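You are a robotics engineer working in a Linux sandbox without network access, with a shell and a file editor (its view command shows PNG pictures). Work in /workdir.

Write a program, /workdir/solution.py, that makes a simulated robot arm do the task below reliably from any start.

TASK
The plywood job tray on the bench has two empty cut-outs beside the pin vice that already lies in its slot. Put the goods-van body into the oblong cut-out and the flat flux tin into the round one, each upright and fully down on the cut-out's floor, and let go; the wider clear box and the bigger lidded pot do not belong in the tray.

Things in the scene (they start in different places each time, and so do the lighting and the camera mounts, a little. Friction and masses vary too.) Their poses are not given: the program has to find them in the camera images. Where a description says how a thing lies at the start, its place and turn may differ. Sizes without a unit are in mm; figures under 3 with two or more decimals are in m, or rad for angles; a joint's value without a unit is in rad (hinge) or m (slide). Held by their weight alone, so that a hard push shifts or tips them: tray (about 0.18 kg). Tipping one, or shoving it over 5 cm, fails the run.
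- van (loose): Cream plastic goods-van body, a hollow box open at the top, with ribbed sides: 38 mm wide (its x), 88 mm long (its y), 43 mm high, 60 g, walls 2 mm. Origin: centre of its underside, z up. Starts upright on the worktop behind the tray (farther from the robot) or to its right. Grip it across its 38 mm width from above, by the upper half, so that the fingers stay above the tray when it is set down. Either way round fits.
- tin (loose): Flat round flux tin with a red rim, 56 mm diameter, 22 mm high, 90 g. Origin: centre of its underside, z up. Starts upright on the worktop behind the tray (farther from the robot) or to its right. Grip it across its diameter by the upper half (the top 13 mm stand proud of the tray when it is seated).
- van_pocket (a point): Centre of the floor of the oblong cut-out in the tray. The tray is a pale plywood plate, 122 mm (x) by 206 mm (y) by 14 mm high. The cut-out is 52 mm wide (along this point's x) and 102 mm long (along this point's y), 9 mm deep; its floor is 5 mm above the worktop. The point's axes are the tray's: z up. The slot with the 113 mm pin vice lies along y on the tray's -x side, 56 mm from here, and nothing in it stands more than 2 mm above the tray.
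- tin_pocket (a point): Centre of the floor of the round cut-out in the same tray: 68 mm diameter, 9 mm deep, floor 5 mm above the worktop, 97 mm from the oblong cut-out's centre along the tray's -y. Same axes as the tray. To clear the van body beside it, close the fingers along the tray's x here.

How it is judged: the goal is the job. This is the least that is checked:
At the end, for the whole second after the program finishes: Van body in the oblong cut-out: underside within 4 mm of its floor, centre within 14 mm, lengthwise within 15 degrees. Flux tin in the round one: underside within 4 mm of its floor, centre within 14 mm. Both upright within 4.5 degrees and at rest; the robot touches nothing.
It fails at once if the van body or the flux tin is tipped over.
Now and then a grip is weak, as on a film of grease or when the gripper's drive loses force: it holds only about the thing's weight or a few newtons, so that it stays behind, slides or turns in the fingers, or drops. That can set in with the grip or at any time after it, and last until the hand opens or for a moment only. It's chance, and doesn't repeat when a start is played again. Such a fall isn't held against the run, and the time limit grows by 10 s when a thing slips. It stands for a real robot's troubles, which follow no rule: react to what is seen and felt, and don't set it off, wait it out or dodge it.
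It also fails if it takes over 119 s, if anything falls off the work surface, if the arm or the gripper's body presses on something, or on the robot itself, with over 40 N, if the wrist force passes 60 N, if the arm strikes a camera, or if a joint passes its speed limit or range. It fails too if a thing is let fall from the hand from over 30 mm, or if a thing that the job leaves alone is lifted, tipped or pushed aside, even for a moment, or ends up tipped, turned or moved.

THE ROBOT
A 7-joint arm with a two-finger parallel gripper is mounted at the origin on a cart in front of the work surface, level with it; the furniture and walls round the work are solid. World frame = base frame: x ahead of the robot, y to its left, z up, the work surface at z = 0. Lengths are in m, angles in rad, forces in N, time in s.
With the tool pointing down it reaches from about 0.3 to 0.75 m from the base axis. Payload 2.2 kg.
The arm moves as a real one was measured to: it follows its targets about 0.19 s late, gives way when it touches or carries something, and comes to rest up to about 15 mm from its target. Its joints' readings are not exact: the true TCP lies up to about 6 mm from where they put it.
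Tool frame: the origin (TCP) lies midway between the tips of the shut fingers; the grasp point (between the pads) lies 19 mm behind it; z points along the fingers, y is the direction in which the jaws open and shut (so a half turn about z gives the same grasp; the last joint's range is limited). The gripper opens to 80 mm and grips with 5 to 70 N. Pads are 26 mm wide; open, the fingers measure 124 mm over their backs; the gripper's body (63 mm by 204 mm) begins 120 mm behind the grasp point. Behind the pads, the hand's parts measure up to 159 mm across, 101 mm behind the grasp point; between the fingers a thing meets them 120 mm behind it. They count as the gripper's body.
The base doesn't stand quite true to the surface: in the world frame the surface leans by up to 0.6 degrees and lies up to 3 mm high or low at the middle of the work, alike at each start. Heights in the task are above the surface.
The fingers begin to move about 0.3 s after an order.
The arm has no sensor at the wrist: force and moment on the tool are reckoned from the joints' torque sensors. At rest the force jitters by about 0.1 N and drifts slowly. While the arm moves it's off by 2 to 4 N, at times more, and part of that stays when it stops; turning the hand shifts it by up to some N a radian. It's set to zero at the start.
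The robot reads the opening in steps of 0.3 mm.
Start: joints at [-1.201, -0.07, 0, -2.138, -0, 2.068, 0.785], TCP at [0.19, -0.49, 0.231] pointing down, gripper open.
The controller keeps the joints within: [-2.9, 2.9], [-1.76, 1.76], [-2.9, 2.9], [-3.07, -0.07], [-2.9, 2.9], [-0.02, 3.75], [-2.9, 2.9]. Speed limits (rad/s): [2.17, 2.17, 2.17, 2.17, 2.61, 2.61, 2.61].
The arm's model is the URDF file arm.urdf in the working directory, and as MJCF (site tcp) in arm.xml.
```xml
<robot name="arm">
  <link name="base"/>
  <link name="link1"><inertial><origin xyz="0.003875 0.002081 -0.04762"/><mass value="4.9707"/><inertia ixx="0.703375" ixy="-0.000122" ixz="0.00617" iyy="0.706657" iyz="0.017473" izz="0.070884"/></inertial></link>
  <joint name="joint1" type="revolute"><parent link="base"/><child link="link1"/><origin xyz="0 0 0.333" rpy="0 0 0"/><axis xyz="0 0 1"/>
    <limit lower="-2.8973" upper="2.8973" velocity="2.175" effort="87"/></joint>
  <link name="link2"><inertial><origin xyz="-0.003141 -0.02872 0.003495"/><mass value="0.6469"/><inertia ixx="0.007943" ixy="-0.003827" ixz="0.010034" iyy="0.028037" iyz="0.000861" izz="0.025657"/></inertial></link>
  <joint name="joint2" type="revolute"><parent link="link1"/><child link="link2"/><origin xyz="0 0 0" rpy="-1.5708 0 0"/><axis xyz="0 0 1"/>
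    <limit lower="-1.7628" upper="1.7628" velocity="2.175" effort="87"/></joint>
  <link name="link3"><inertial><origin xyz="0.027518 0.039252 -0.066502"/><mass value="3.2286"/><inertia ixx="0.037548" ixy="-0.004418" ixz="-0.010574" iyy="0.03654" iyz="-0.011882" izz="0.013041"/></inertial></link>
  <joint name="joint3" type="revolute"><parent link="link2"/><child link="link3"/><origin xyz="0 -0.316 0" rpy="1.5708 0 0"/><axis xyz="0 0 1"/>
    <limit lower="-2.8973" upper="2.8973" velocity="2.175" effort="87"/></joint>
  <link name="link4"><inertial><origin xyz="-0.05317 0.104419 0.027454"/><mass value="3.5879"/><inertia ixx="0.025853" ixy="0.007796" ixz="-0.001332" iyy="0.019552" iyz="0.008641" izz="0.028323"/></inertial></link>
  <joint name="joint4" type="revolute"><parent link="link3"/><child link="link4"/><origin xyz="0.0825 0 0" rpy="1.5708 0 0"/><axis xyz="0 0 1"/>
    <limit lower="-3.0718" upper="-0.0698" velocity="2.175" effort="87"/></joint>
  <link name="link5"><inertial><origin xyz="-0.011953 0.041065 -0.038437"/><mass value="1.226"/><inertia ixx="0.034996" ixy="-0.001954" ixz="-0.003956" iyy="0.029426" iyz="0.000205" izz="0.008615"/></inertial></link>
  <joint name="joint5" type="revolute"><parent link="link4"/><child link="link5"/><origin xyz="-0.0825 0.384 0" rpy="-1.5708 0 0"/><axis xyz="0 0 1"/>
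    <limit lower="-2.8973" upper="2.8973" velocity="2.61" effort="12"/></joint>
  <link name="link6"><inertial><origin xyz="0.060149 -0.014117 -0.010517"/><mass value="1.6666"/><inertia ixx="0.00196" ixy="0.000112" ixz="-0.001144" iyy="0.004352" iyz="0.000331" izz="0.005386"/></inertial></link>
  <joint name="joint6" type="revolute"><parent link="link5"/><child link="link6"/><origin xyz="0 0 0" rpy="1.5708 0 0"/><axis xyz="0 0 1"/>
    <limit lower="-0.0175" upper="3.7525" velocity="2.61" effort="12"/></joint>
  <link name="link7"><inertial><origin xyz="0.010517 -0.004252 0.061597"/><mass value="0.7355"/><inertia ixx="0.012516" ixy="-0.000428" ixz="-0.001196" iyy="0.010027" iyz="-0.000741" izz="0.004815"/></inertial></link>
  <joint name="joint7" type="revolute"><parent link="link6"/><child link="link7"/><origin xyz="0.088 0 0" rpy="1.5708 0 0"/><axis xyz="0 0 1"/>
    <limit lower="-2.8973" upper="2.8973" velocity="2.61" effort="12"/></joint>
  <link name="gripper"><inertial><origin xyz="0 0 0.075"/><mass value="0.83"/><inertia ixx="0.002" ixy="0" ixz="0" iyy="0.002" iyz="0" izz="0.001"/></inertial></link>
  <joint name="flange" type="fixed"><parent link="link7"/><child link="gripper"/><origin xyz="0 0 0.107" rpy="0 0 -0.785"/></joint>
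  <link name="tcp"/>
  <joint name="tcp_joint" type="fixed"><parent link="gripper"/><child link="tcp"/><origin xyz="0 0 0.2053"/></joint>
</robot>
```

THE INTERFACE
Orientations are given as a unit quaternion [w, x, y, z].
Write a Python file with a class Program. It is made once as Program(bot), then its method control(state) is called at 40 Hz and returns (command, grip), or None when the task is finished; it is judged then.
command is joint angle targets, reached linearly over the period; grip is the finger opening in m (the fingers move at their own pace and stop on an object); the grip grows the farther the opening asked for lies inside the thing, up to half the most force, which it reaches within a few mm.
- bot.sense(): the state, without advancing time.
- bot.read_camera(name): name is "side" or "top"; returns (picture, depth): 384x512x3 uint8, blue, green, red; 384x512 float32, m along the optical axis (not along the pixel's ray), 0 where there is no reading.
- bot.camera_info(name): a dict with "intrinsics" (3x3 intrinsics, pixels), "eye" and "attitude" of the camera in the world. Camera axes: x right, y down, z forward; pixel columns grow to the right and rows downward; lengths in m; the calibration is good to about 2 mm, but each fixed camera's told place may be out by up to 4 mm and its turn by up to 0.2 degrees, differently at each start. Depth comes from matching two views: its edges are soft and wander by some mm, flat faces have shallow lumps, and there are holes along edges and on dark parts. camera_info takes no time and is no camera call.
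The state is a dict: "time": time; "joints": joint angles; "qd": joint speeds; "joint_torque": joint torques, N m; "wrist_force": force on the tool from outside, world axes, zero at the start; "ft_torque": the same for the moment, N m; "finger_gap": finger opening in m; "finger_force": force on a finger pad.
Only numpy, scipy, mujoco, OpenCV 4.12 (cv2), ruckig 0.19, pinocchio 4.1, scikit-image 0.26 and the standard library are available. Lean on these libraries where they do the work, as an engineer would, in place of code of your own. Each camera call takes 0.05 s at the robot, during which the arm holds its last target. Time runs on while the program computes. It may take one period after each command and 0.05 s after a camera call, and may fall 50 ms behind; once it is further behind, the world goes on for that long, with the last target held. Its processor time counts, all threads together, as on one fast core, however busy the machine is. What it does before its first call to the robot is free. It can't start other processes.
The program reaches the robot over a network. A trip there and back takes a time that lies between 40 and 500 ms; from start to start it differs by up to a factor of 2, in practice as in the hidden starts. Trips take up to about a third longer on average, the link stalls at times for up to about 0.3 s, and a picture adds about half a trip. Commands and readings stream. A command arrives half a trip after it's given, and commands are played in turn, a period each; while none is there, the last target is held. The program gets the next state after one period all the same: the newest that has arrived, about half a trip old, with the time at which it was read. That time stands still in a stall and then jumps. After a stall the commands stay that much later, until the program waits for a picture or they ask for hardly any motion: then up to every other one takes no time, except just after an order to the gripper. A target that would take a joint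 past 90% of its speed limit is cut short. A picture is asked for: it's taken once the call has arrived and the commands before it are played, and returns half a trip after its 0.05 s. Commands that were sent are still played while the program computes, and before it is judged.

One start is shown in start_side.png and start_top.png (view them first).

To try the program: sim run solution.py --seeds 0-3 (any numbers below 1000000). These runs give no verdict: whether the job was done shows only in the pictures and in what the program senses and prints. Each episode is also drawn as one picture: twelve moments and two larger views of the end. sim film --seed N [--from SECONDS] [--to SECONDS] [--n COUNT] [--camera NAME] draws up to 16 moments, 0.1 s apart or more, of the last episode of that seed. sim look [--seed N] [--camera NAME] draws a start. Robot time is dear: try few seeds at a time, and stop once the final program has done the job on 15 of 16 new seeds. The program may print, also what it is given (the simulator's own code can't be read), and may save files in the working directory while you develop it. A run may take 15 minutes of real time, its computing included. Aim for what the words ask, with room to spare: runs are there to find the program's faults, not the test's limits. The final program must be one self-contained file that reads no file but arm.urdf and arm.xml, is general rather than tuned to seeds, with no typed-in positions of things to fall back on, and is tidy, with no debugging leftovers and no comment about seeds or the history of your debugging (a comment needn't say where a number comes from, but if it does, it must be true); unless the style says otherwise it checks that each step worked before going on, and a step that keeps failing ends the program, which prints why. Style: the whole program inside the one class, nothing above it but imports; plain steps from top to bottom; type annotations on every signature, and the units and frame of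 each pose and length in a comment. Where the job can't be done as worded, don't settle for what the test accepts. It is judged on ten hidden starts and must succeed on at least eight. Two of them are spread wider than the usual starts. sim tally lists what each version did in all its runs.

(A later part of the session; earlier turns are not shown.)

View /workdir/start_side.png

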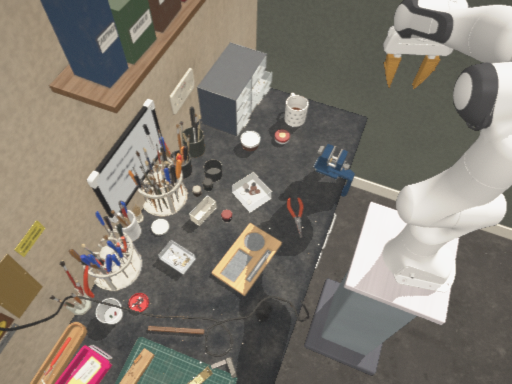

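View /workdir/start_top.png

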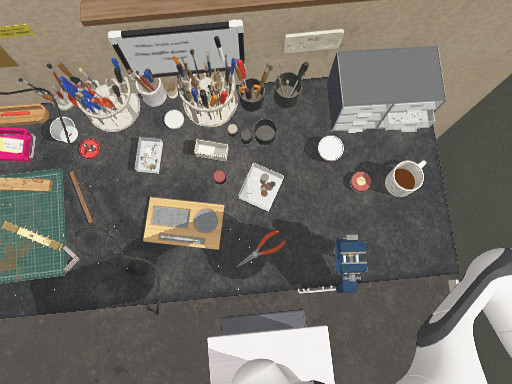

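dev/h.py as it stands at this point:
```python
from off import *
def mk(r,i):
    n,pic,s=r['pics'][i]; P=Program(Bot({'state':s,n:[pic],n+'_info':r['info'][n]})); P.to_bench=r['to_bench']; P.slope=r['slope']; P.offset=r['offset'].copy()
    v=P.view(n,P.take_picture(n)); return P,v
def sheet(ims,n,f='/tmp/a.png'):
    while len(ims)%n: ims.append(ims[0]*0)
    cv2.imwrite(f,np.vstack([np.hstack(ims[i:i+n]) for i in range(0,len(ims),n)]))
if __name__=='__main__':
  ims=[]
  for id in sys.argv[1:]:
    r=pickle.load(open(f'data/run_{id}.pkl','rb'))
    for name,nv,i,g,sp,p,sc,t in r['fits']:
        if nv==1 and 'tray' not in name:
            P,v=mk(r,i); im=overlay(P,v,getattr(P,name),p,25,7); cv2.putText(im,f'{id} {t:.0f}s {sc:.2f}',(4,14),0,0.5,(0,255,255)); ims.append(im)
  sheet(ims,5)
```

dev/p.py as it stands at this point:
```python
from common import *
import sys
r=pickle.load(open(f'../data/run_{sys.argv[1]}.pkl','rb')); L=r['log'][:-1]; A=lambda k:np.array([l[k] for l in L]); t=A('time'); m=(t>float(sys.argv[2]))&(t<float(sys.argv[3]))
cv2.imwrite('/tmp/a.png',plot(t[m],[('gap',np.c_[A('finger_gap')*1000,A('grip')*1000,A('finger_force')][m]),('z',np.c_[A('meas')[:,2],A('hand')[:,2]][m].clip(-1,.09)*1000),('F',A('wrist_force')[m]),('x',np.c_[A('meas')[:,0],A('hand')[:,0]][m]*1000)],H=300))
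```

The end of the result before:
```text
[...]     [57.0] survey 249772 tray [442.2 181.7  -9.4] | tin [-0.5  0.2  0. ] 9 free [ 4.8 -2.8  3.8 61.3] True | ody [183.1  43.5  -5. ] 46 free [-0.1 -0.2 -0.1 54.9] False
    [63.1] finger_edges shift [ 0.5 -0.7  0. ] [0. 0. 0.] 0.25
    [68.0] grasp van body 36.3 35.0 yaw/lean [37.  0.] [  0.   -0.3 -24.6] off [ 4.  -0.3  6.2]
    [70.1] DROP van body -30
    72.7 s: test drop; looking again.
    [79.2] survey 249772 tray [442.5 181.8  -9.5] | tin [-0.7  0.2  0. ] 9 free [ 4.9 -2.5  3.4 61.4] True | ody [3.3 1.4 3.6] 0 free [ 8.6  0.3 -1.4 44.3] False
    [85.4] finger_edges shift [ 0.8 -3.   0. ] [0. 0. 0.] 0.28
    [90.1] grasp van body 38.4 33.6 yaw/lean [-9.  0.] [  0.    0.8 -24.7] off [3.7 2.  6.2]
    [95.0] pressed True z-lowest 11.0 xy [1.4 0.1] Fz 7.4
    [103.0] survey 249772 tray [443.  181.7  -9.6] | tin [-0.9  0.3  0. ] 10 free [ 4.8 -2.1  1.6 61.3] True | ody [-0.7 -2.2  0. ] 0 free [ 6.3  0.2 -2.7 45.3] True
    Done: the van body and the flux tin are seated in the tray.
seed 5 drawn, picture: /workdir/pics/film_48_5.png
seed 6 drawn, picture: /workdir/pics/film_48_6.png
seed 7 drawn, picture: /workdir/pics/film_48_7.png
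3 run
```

```bash
cd /workdir/dev; cat > e2.py <<'E'
from h import *
ims=[]
for id in sys.argv[1:]:
    r=pickle.load(open(f'data/run_{id}.pkl','rb'))
    F=[f for f in r['fits'] if f[0]=='van_edges' and f[1]==2 and f[4][3]]
    for f in F[-2:]:
      for j in (f[2]-1,f[2]):
        P,v=mk(r,j)
        ims.append(overlay(P,v,lambda e:P.van_edges(e)[:1]*0+[[0,0,.0]]*3,f[5],27,8)); ims.append(overlay(P,v,P.van_edges,f[5],27,8))
      print(fmt(f[5]),f[6])
sheet(ims,4)
E
python e2.py 223688 232349; python p.py 232349 74 90; mv /tmp/a.png /tmp/b.png;  python e2.py 223688 232349 >/dev/null
```

View /tmp/a.png

View /tmp/b.png

```text
[453.6 221.4  16.3  -0.6   0.4  10.2] 0.5444932920451538
[420.7 203.7   8.6  -0.3  -0.1  14. ] 0.4188099050835974
[421.5  43.5  14.2  -8.    2.5  -3. ] 0.42202418290805804
[405.3 215.4   8.   -1.1   8.9  14.4] 0.4488331904962831
```

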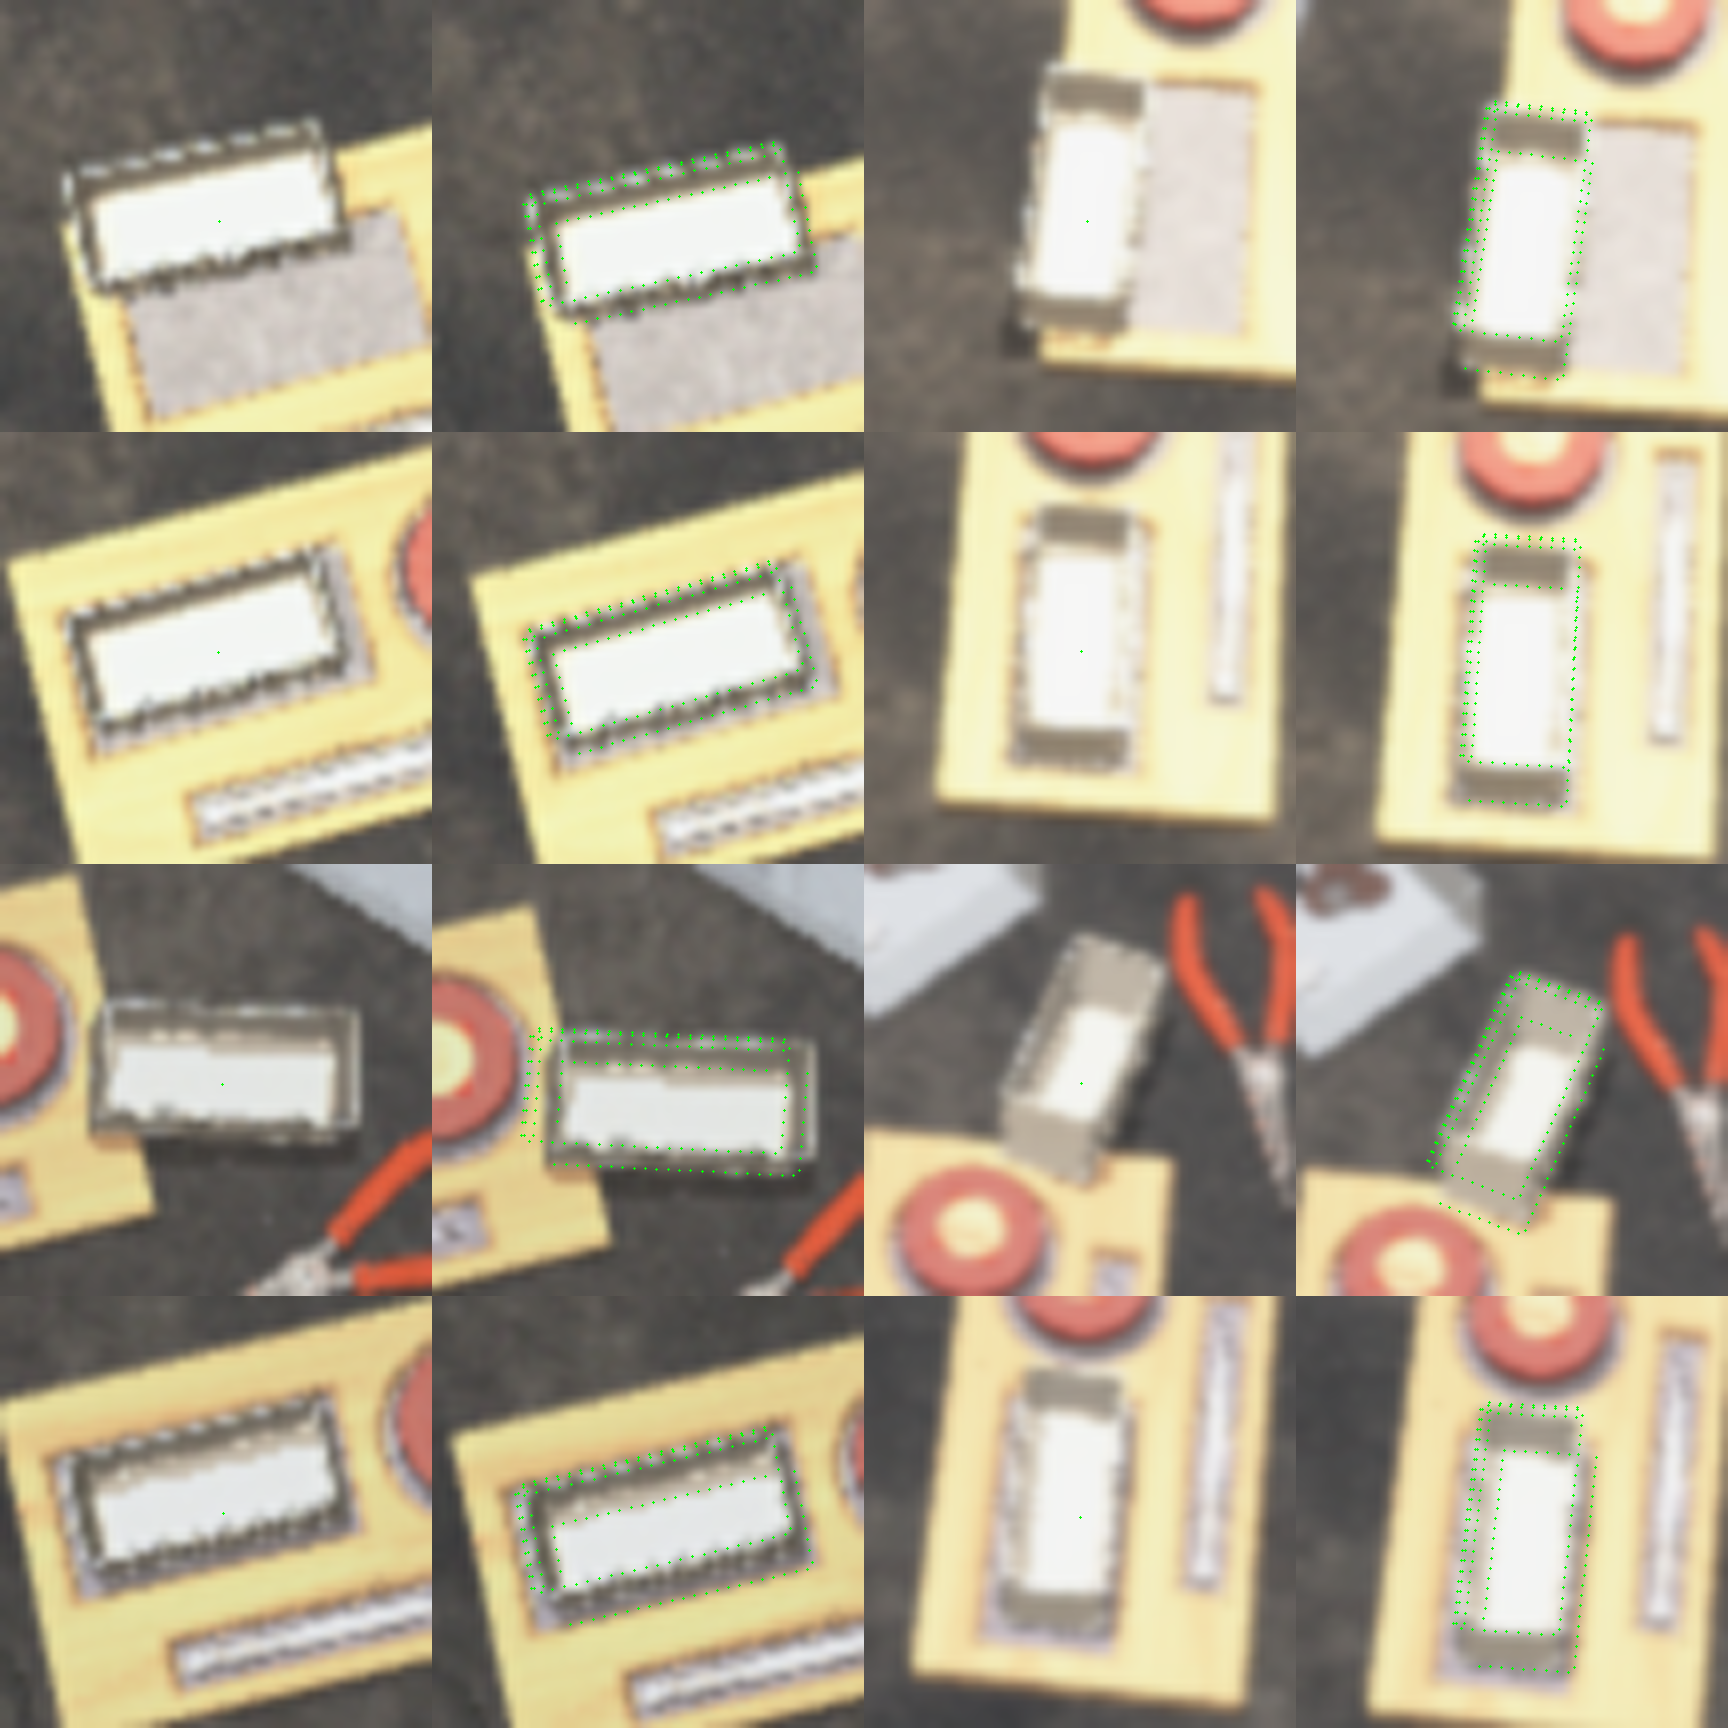

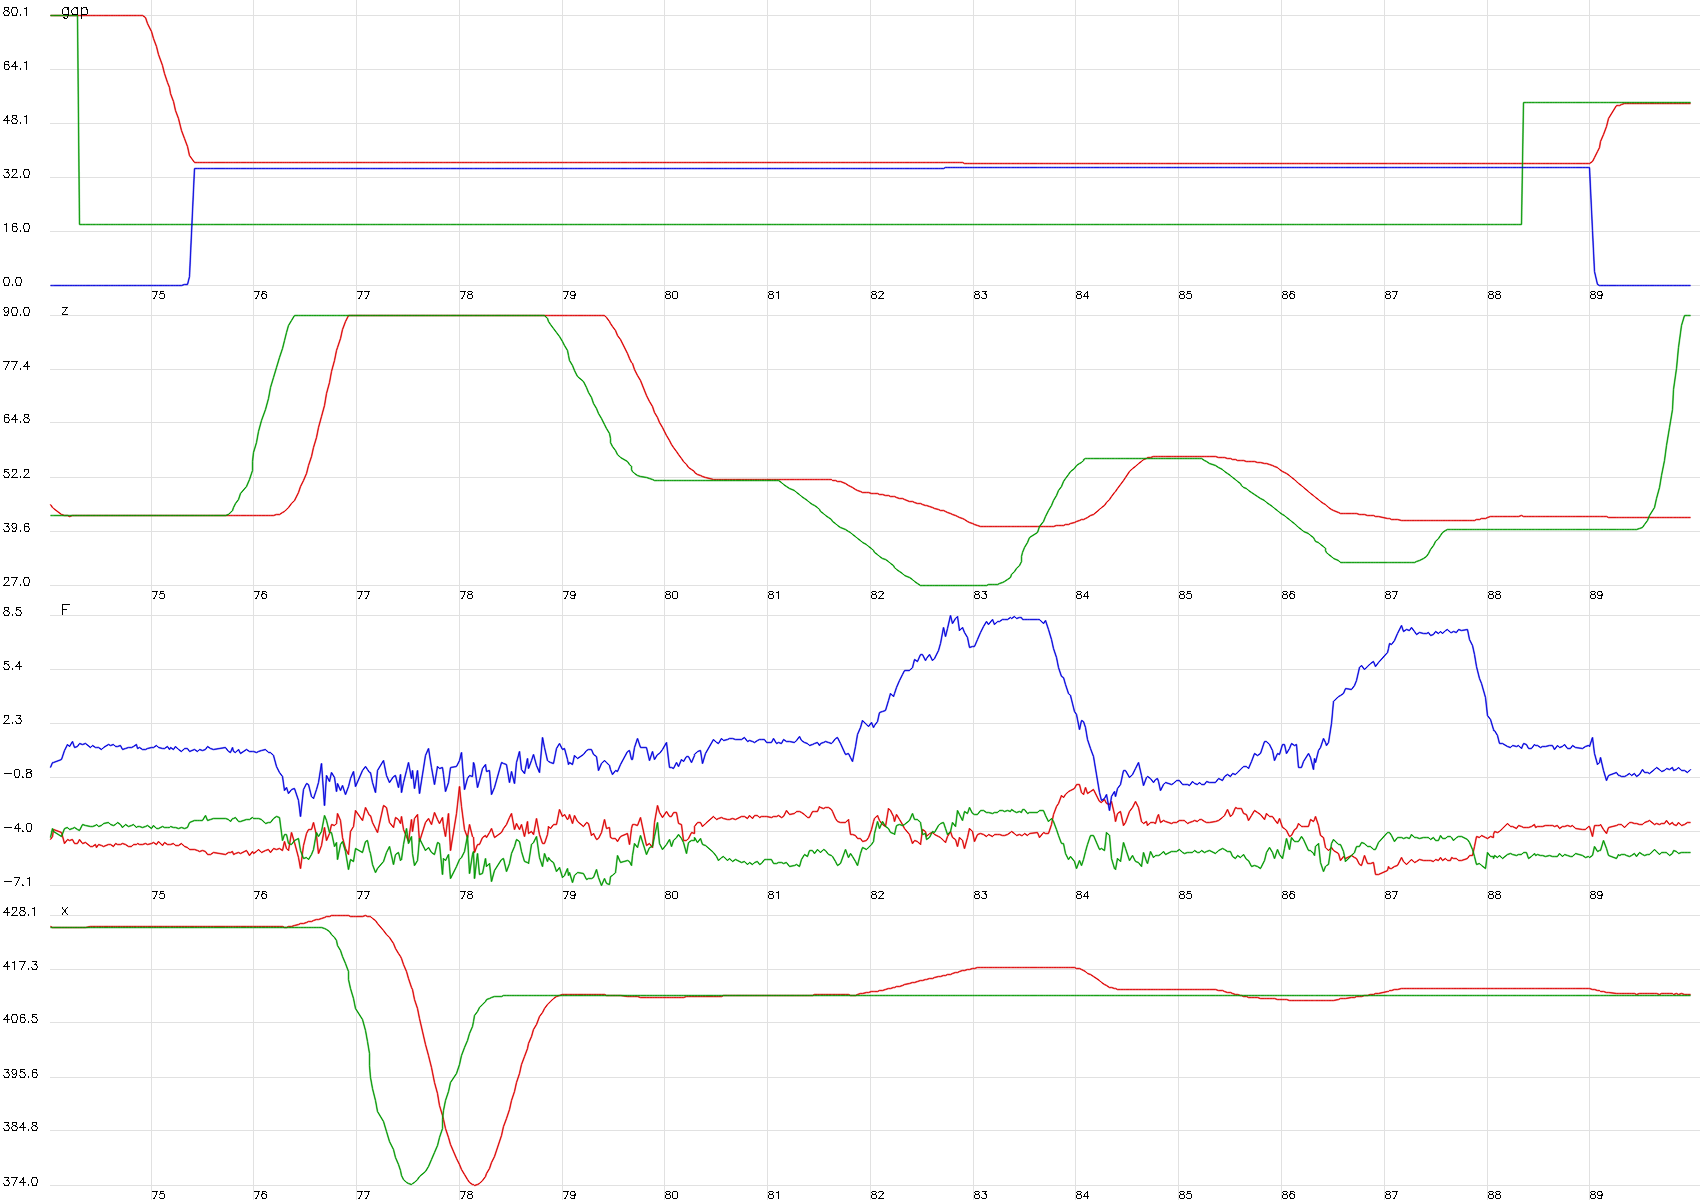

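```bash
cd /workdir/dev; cat > w.py <<'E'
from h import *
C=[]
ds=load()+[pickle.load(open(f,'rb')) for f in sorted(glob.glob('data/lay_*.pkl'))]
if not os.path.exists('/tmp/C.pkl'):
  for d in ds[:32]:
    P=Program(Bot(d)); sc=P.survey(); C.append(('top',[P.view(n,P.take_picture(n)) for n in ('top','side')],sc.poses['van body']))
  for f in sorted(glob.glob('data/run_*.pkl')):
    r=pickle.load(open(f,'rb')); F=[f for f in r['fits'] if f[0]=='van_edges' and f[1]==2 and f[4][3]]
    vs=[mk(r,j)[1] for j in (F[-1][2]-1,F[-1][2])]; P=mk(r,0)[0]
    g=F[-1][5].copy(); g[2:5]=[.005,0,0]; C.append(('tray',vs,P.fit(P.van_edges,vs,g,[.008,.008,0,0,0,.1])[0]))
    if '232349' in f: C.append(('tilt',[mk(r,j)[1] for j in (F[-2][2]-1,F[-2][2])],F[-2][3]))
  pickle.dump(C,open('/tmp/C.pkl','wb'))
C=pickle.load(open('/tmp/C.pkl','rb')); P=Program(Bot(ds[0])); self=P
def model(fl=1,nr=1,ol=1,rg=1,foot=1,vert=0,fw=0,gain=1):
    def e(eye):
        wall=.002; W=tuple(np.multiply(self.WHITE,gain)); points, normals = self.oblong(self.VAN_HALF, 0.004); near = normals @ eye[:2] > 0
        far_rim, floor = (points - normals * wall / 2)[~near], points - normals * wall
        at_rim = floor + eye[:2] / eye[2] * (self.VAN_HEIGHT - wall); visible = ~near & (self.box_distance(at_rim, self.VAN_HALF - wall) < -0.001)
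        E=[self.straddle(points[near], normals[near], self.VAN_HEIGHT, W)]*nr
        f=self.straddle(floor[visible], normals[visible], wall, W); f[:,0,:2]-=normals[visible]*fw
        if fl: E+=[f[::fl]]
        E+=[self.straddle(points[near], normals[near],0., self.ANY)]*foot+[self.straddle(points[~near], normals[~near],self.VAN_HEIGHT, self.ANY)]*ol
        for o in (normals[~near], -normals[~near]): E+=[self.straddle(far_rim + 0.002 * o, o, self.VAN_HEIGHT, tuple(np.multiply(self.WHITE,2 if gain==1 and rg==2 else gain)))]*(rg>0)
        return np.vstack(E)
    return e
for kw in [{},dict(fl=0),dict(fl=2),dict(fw=.004),dict(fw=.008),dict(fw=.008,rg=2),dict(fw=.008,ol=0),dict(fw=.008,foot=2),dict(fw=.008,gain=2),dict(fw=.012)]:
    e=model(**kw); R_={'top':[],'tray':[],'tilt':[]}
    for k,vs,g in C:
        p,s=P.fit(e,vs,g,[.014,.014,.008,.4,.4,.08]); l,ls=P.fit(e,vs,g,[.005,.005,0,0,0,.08]); R_[k].append(np.r_[fmt(p-g)[:5],100*ls/s,s*100])
    o=[]
    for k in ('top','tray'):
        a=np.array(R_[k]); o+=[k,'rms',np.sqrt((a[:,:5]**2).mean(0)),'max',abs(a[:,:5]).max(0),'ratio',a[:,5].min().round(),'s',a[:,6].min().round()]
    print(kw,'\n  ',*o,'tilt',R_['tilt'][0])
E
python w.py
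```

```text
{} 
   top rms [2.3 0.9 1.6 0.9 4.1] max [10.3  4.4  3.9  2.1 16.9] ratio 97.0 s 40.0 tray rms [2.5 1.1 1.9 1.4 3.7] max [6.2 2.3 4.  3.3 9. ] ratio 89.0 s 41.0 tilt [-0.4 -4.5 -8.  10.4  2.5 91.5 44.8]
{'fl': 0} 
   top rms [ 7.1  2.3  2.   2.5 10.3] max [12.   7.2  5.   7.7 17.6] ratio 82.0 s 41.0 tray rms [6.1 3.3 3.9 5.8 8.5] max [ 9.8  6.1  7.9 14.1 14.3] ratio 87.0 s 38.0 tilt [ 6.1 -2.4 -7.9 13.6 -6.4 90.1 47.8]
{'fl': 2} 
   top rms [4.1 1.7 1.7 1.6 6.4] max [13.6  8.   4.6  7.7 20. ] ratio 96.0 s 40.0 tray rms [2.7 1.2 2.1 1.7 4. ] max [6.5 2.6 4.2 3.3 9.3] ratio 91.0 s 40.0 tilt [-0.8 -3.1 -8.  11.9  2.9 93.  45. ]
{'fw': 0.004} 
   top rms [2.3 0.9 1.5 1.1 2.9] max [6.8 3.5 3.8 3.3 8.5] ratio 94.0 s 43.0 tray rms [2.8 1.2 1.9 1.2 4. ] max [5.6 2.2 4.  2.7 7.8] ratio 93.0 s 42.0 tilt [-0.7 -3.5 -7.9 11.5  2.8 89.3 49.5]
{'fw': 0.008} 
   top rms [4.3 1.4 1.8 1.3 6. ] max [ 8.5  3.8  4.5  4.2 11.9] ratio 89.0 s 43.0 tray rms [4.6 1.6 1.9 1.3 6.4] max [6.1 3.  4.  2.9 9.3] ratio 94.0 s 43.0 tilt [-0.7 -3.5 -7.9 11.6  2.8 94.1 50.3]
{'fw': 0.008, 'rg': 2} 
   top rms [4.  1.  1.8 1.  5.6] max [ 8.9  2.9  4.   1.9 12.4] ratio 90.0 s 46.0 tray rms [4.4 1.7 2.7 2.1 6. ] max [5.9 3.5 7.4 6.3 9.1] ratio 95.0 s 44.0 tilt [-0.6 -2.7 -8.  12.4  2.5 93.8 55.1]
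{'fw': 0.008, 'ol': 0} 
   top rms [4.1 1.1 1.8 1.4 5.9] max [ 9.2  3.   3.8  5.4 12.7] ratio 85.0 s 42.0 tray rms [4.8 1.9 2.9 1.8 6.8] max [6.  2.9 5.8 3.9 9.5] ratio 93.0 s 40.0 tilt [-0.8 -2.3 -3.8 -0.7  1.6 98.3 48.5]
{'fw': 0.008, 'foot': 2} 
   top rms [5.3 2.  2.1 2.3 7.3] max [11.6  7.6  4.8  7.7 14.1] ratio 81.0 s 46.0 tray rms [5.2 2.  1.6 2.  7.3] max [6.4 3.1 3.9 3.3 8.8] ratio 90.0 s 43.0 tilt [ 5.1 -3.1 -7.9 12.6 -5.1 93.  50.8]
{'fw': 0.008, 'gain': 2} 
   top rms [4.9 1.4 2.  1.6 6.9] max [ 9.6  3.5  4.6  7.3 13.5] ratio 91.0 s 53.0 tray rms [3.9 2.1 3.1 2.3 5.9] max [5.8 3.3 7.8 5.  9.6] ratio 94.0 s 48.0 tilt [ 5.1 -2.9 -7.9 12.  -5.2 93.2 59. ]
{'fw': 0.012} 
   top rms [5.2 2.2 2.3 3.4 7.6] max [10.2  9.8  8.  18.1 15.1] ratio 88.0 s 44.0 tray rms [4.6 1.9 1.9 2.2 6.3] max [6.7 3.6 4.4 5.5 8.9] ratio 94.0 s 43.0 tilt [ 5.6 -3.3 -7.3 12.6 -5.9 93.4 51.3]
```

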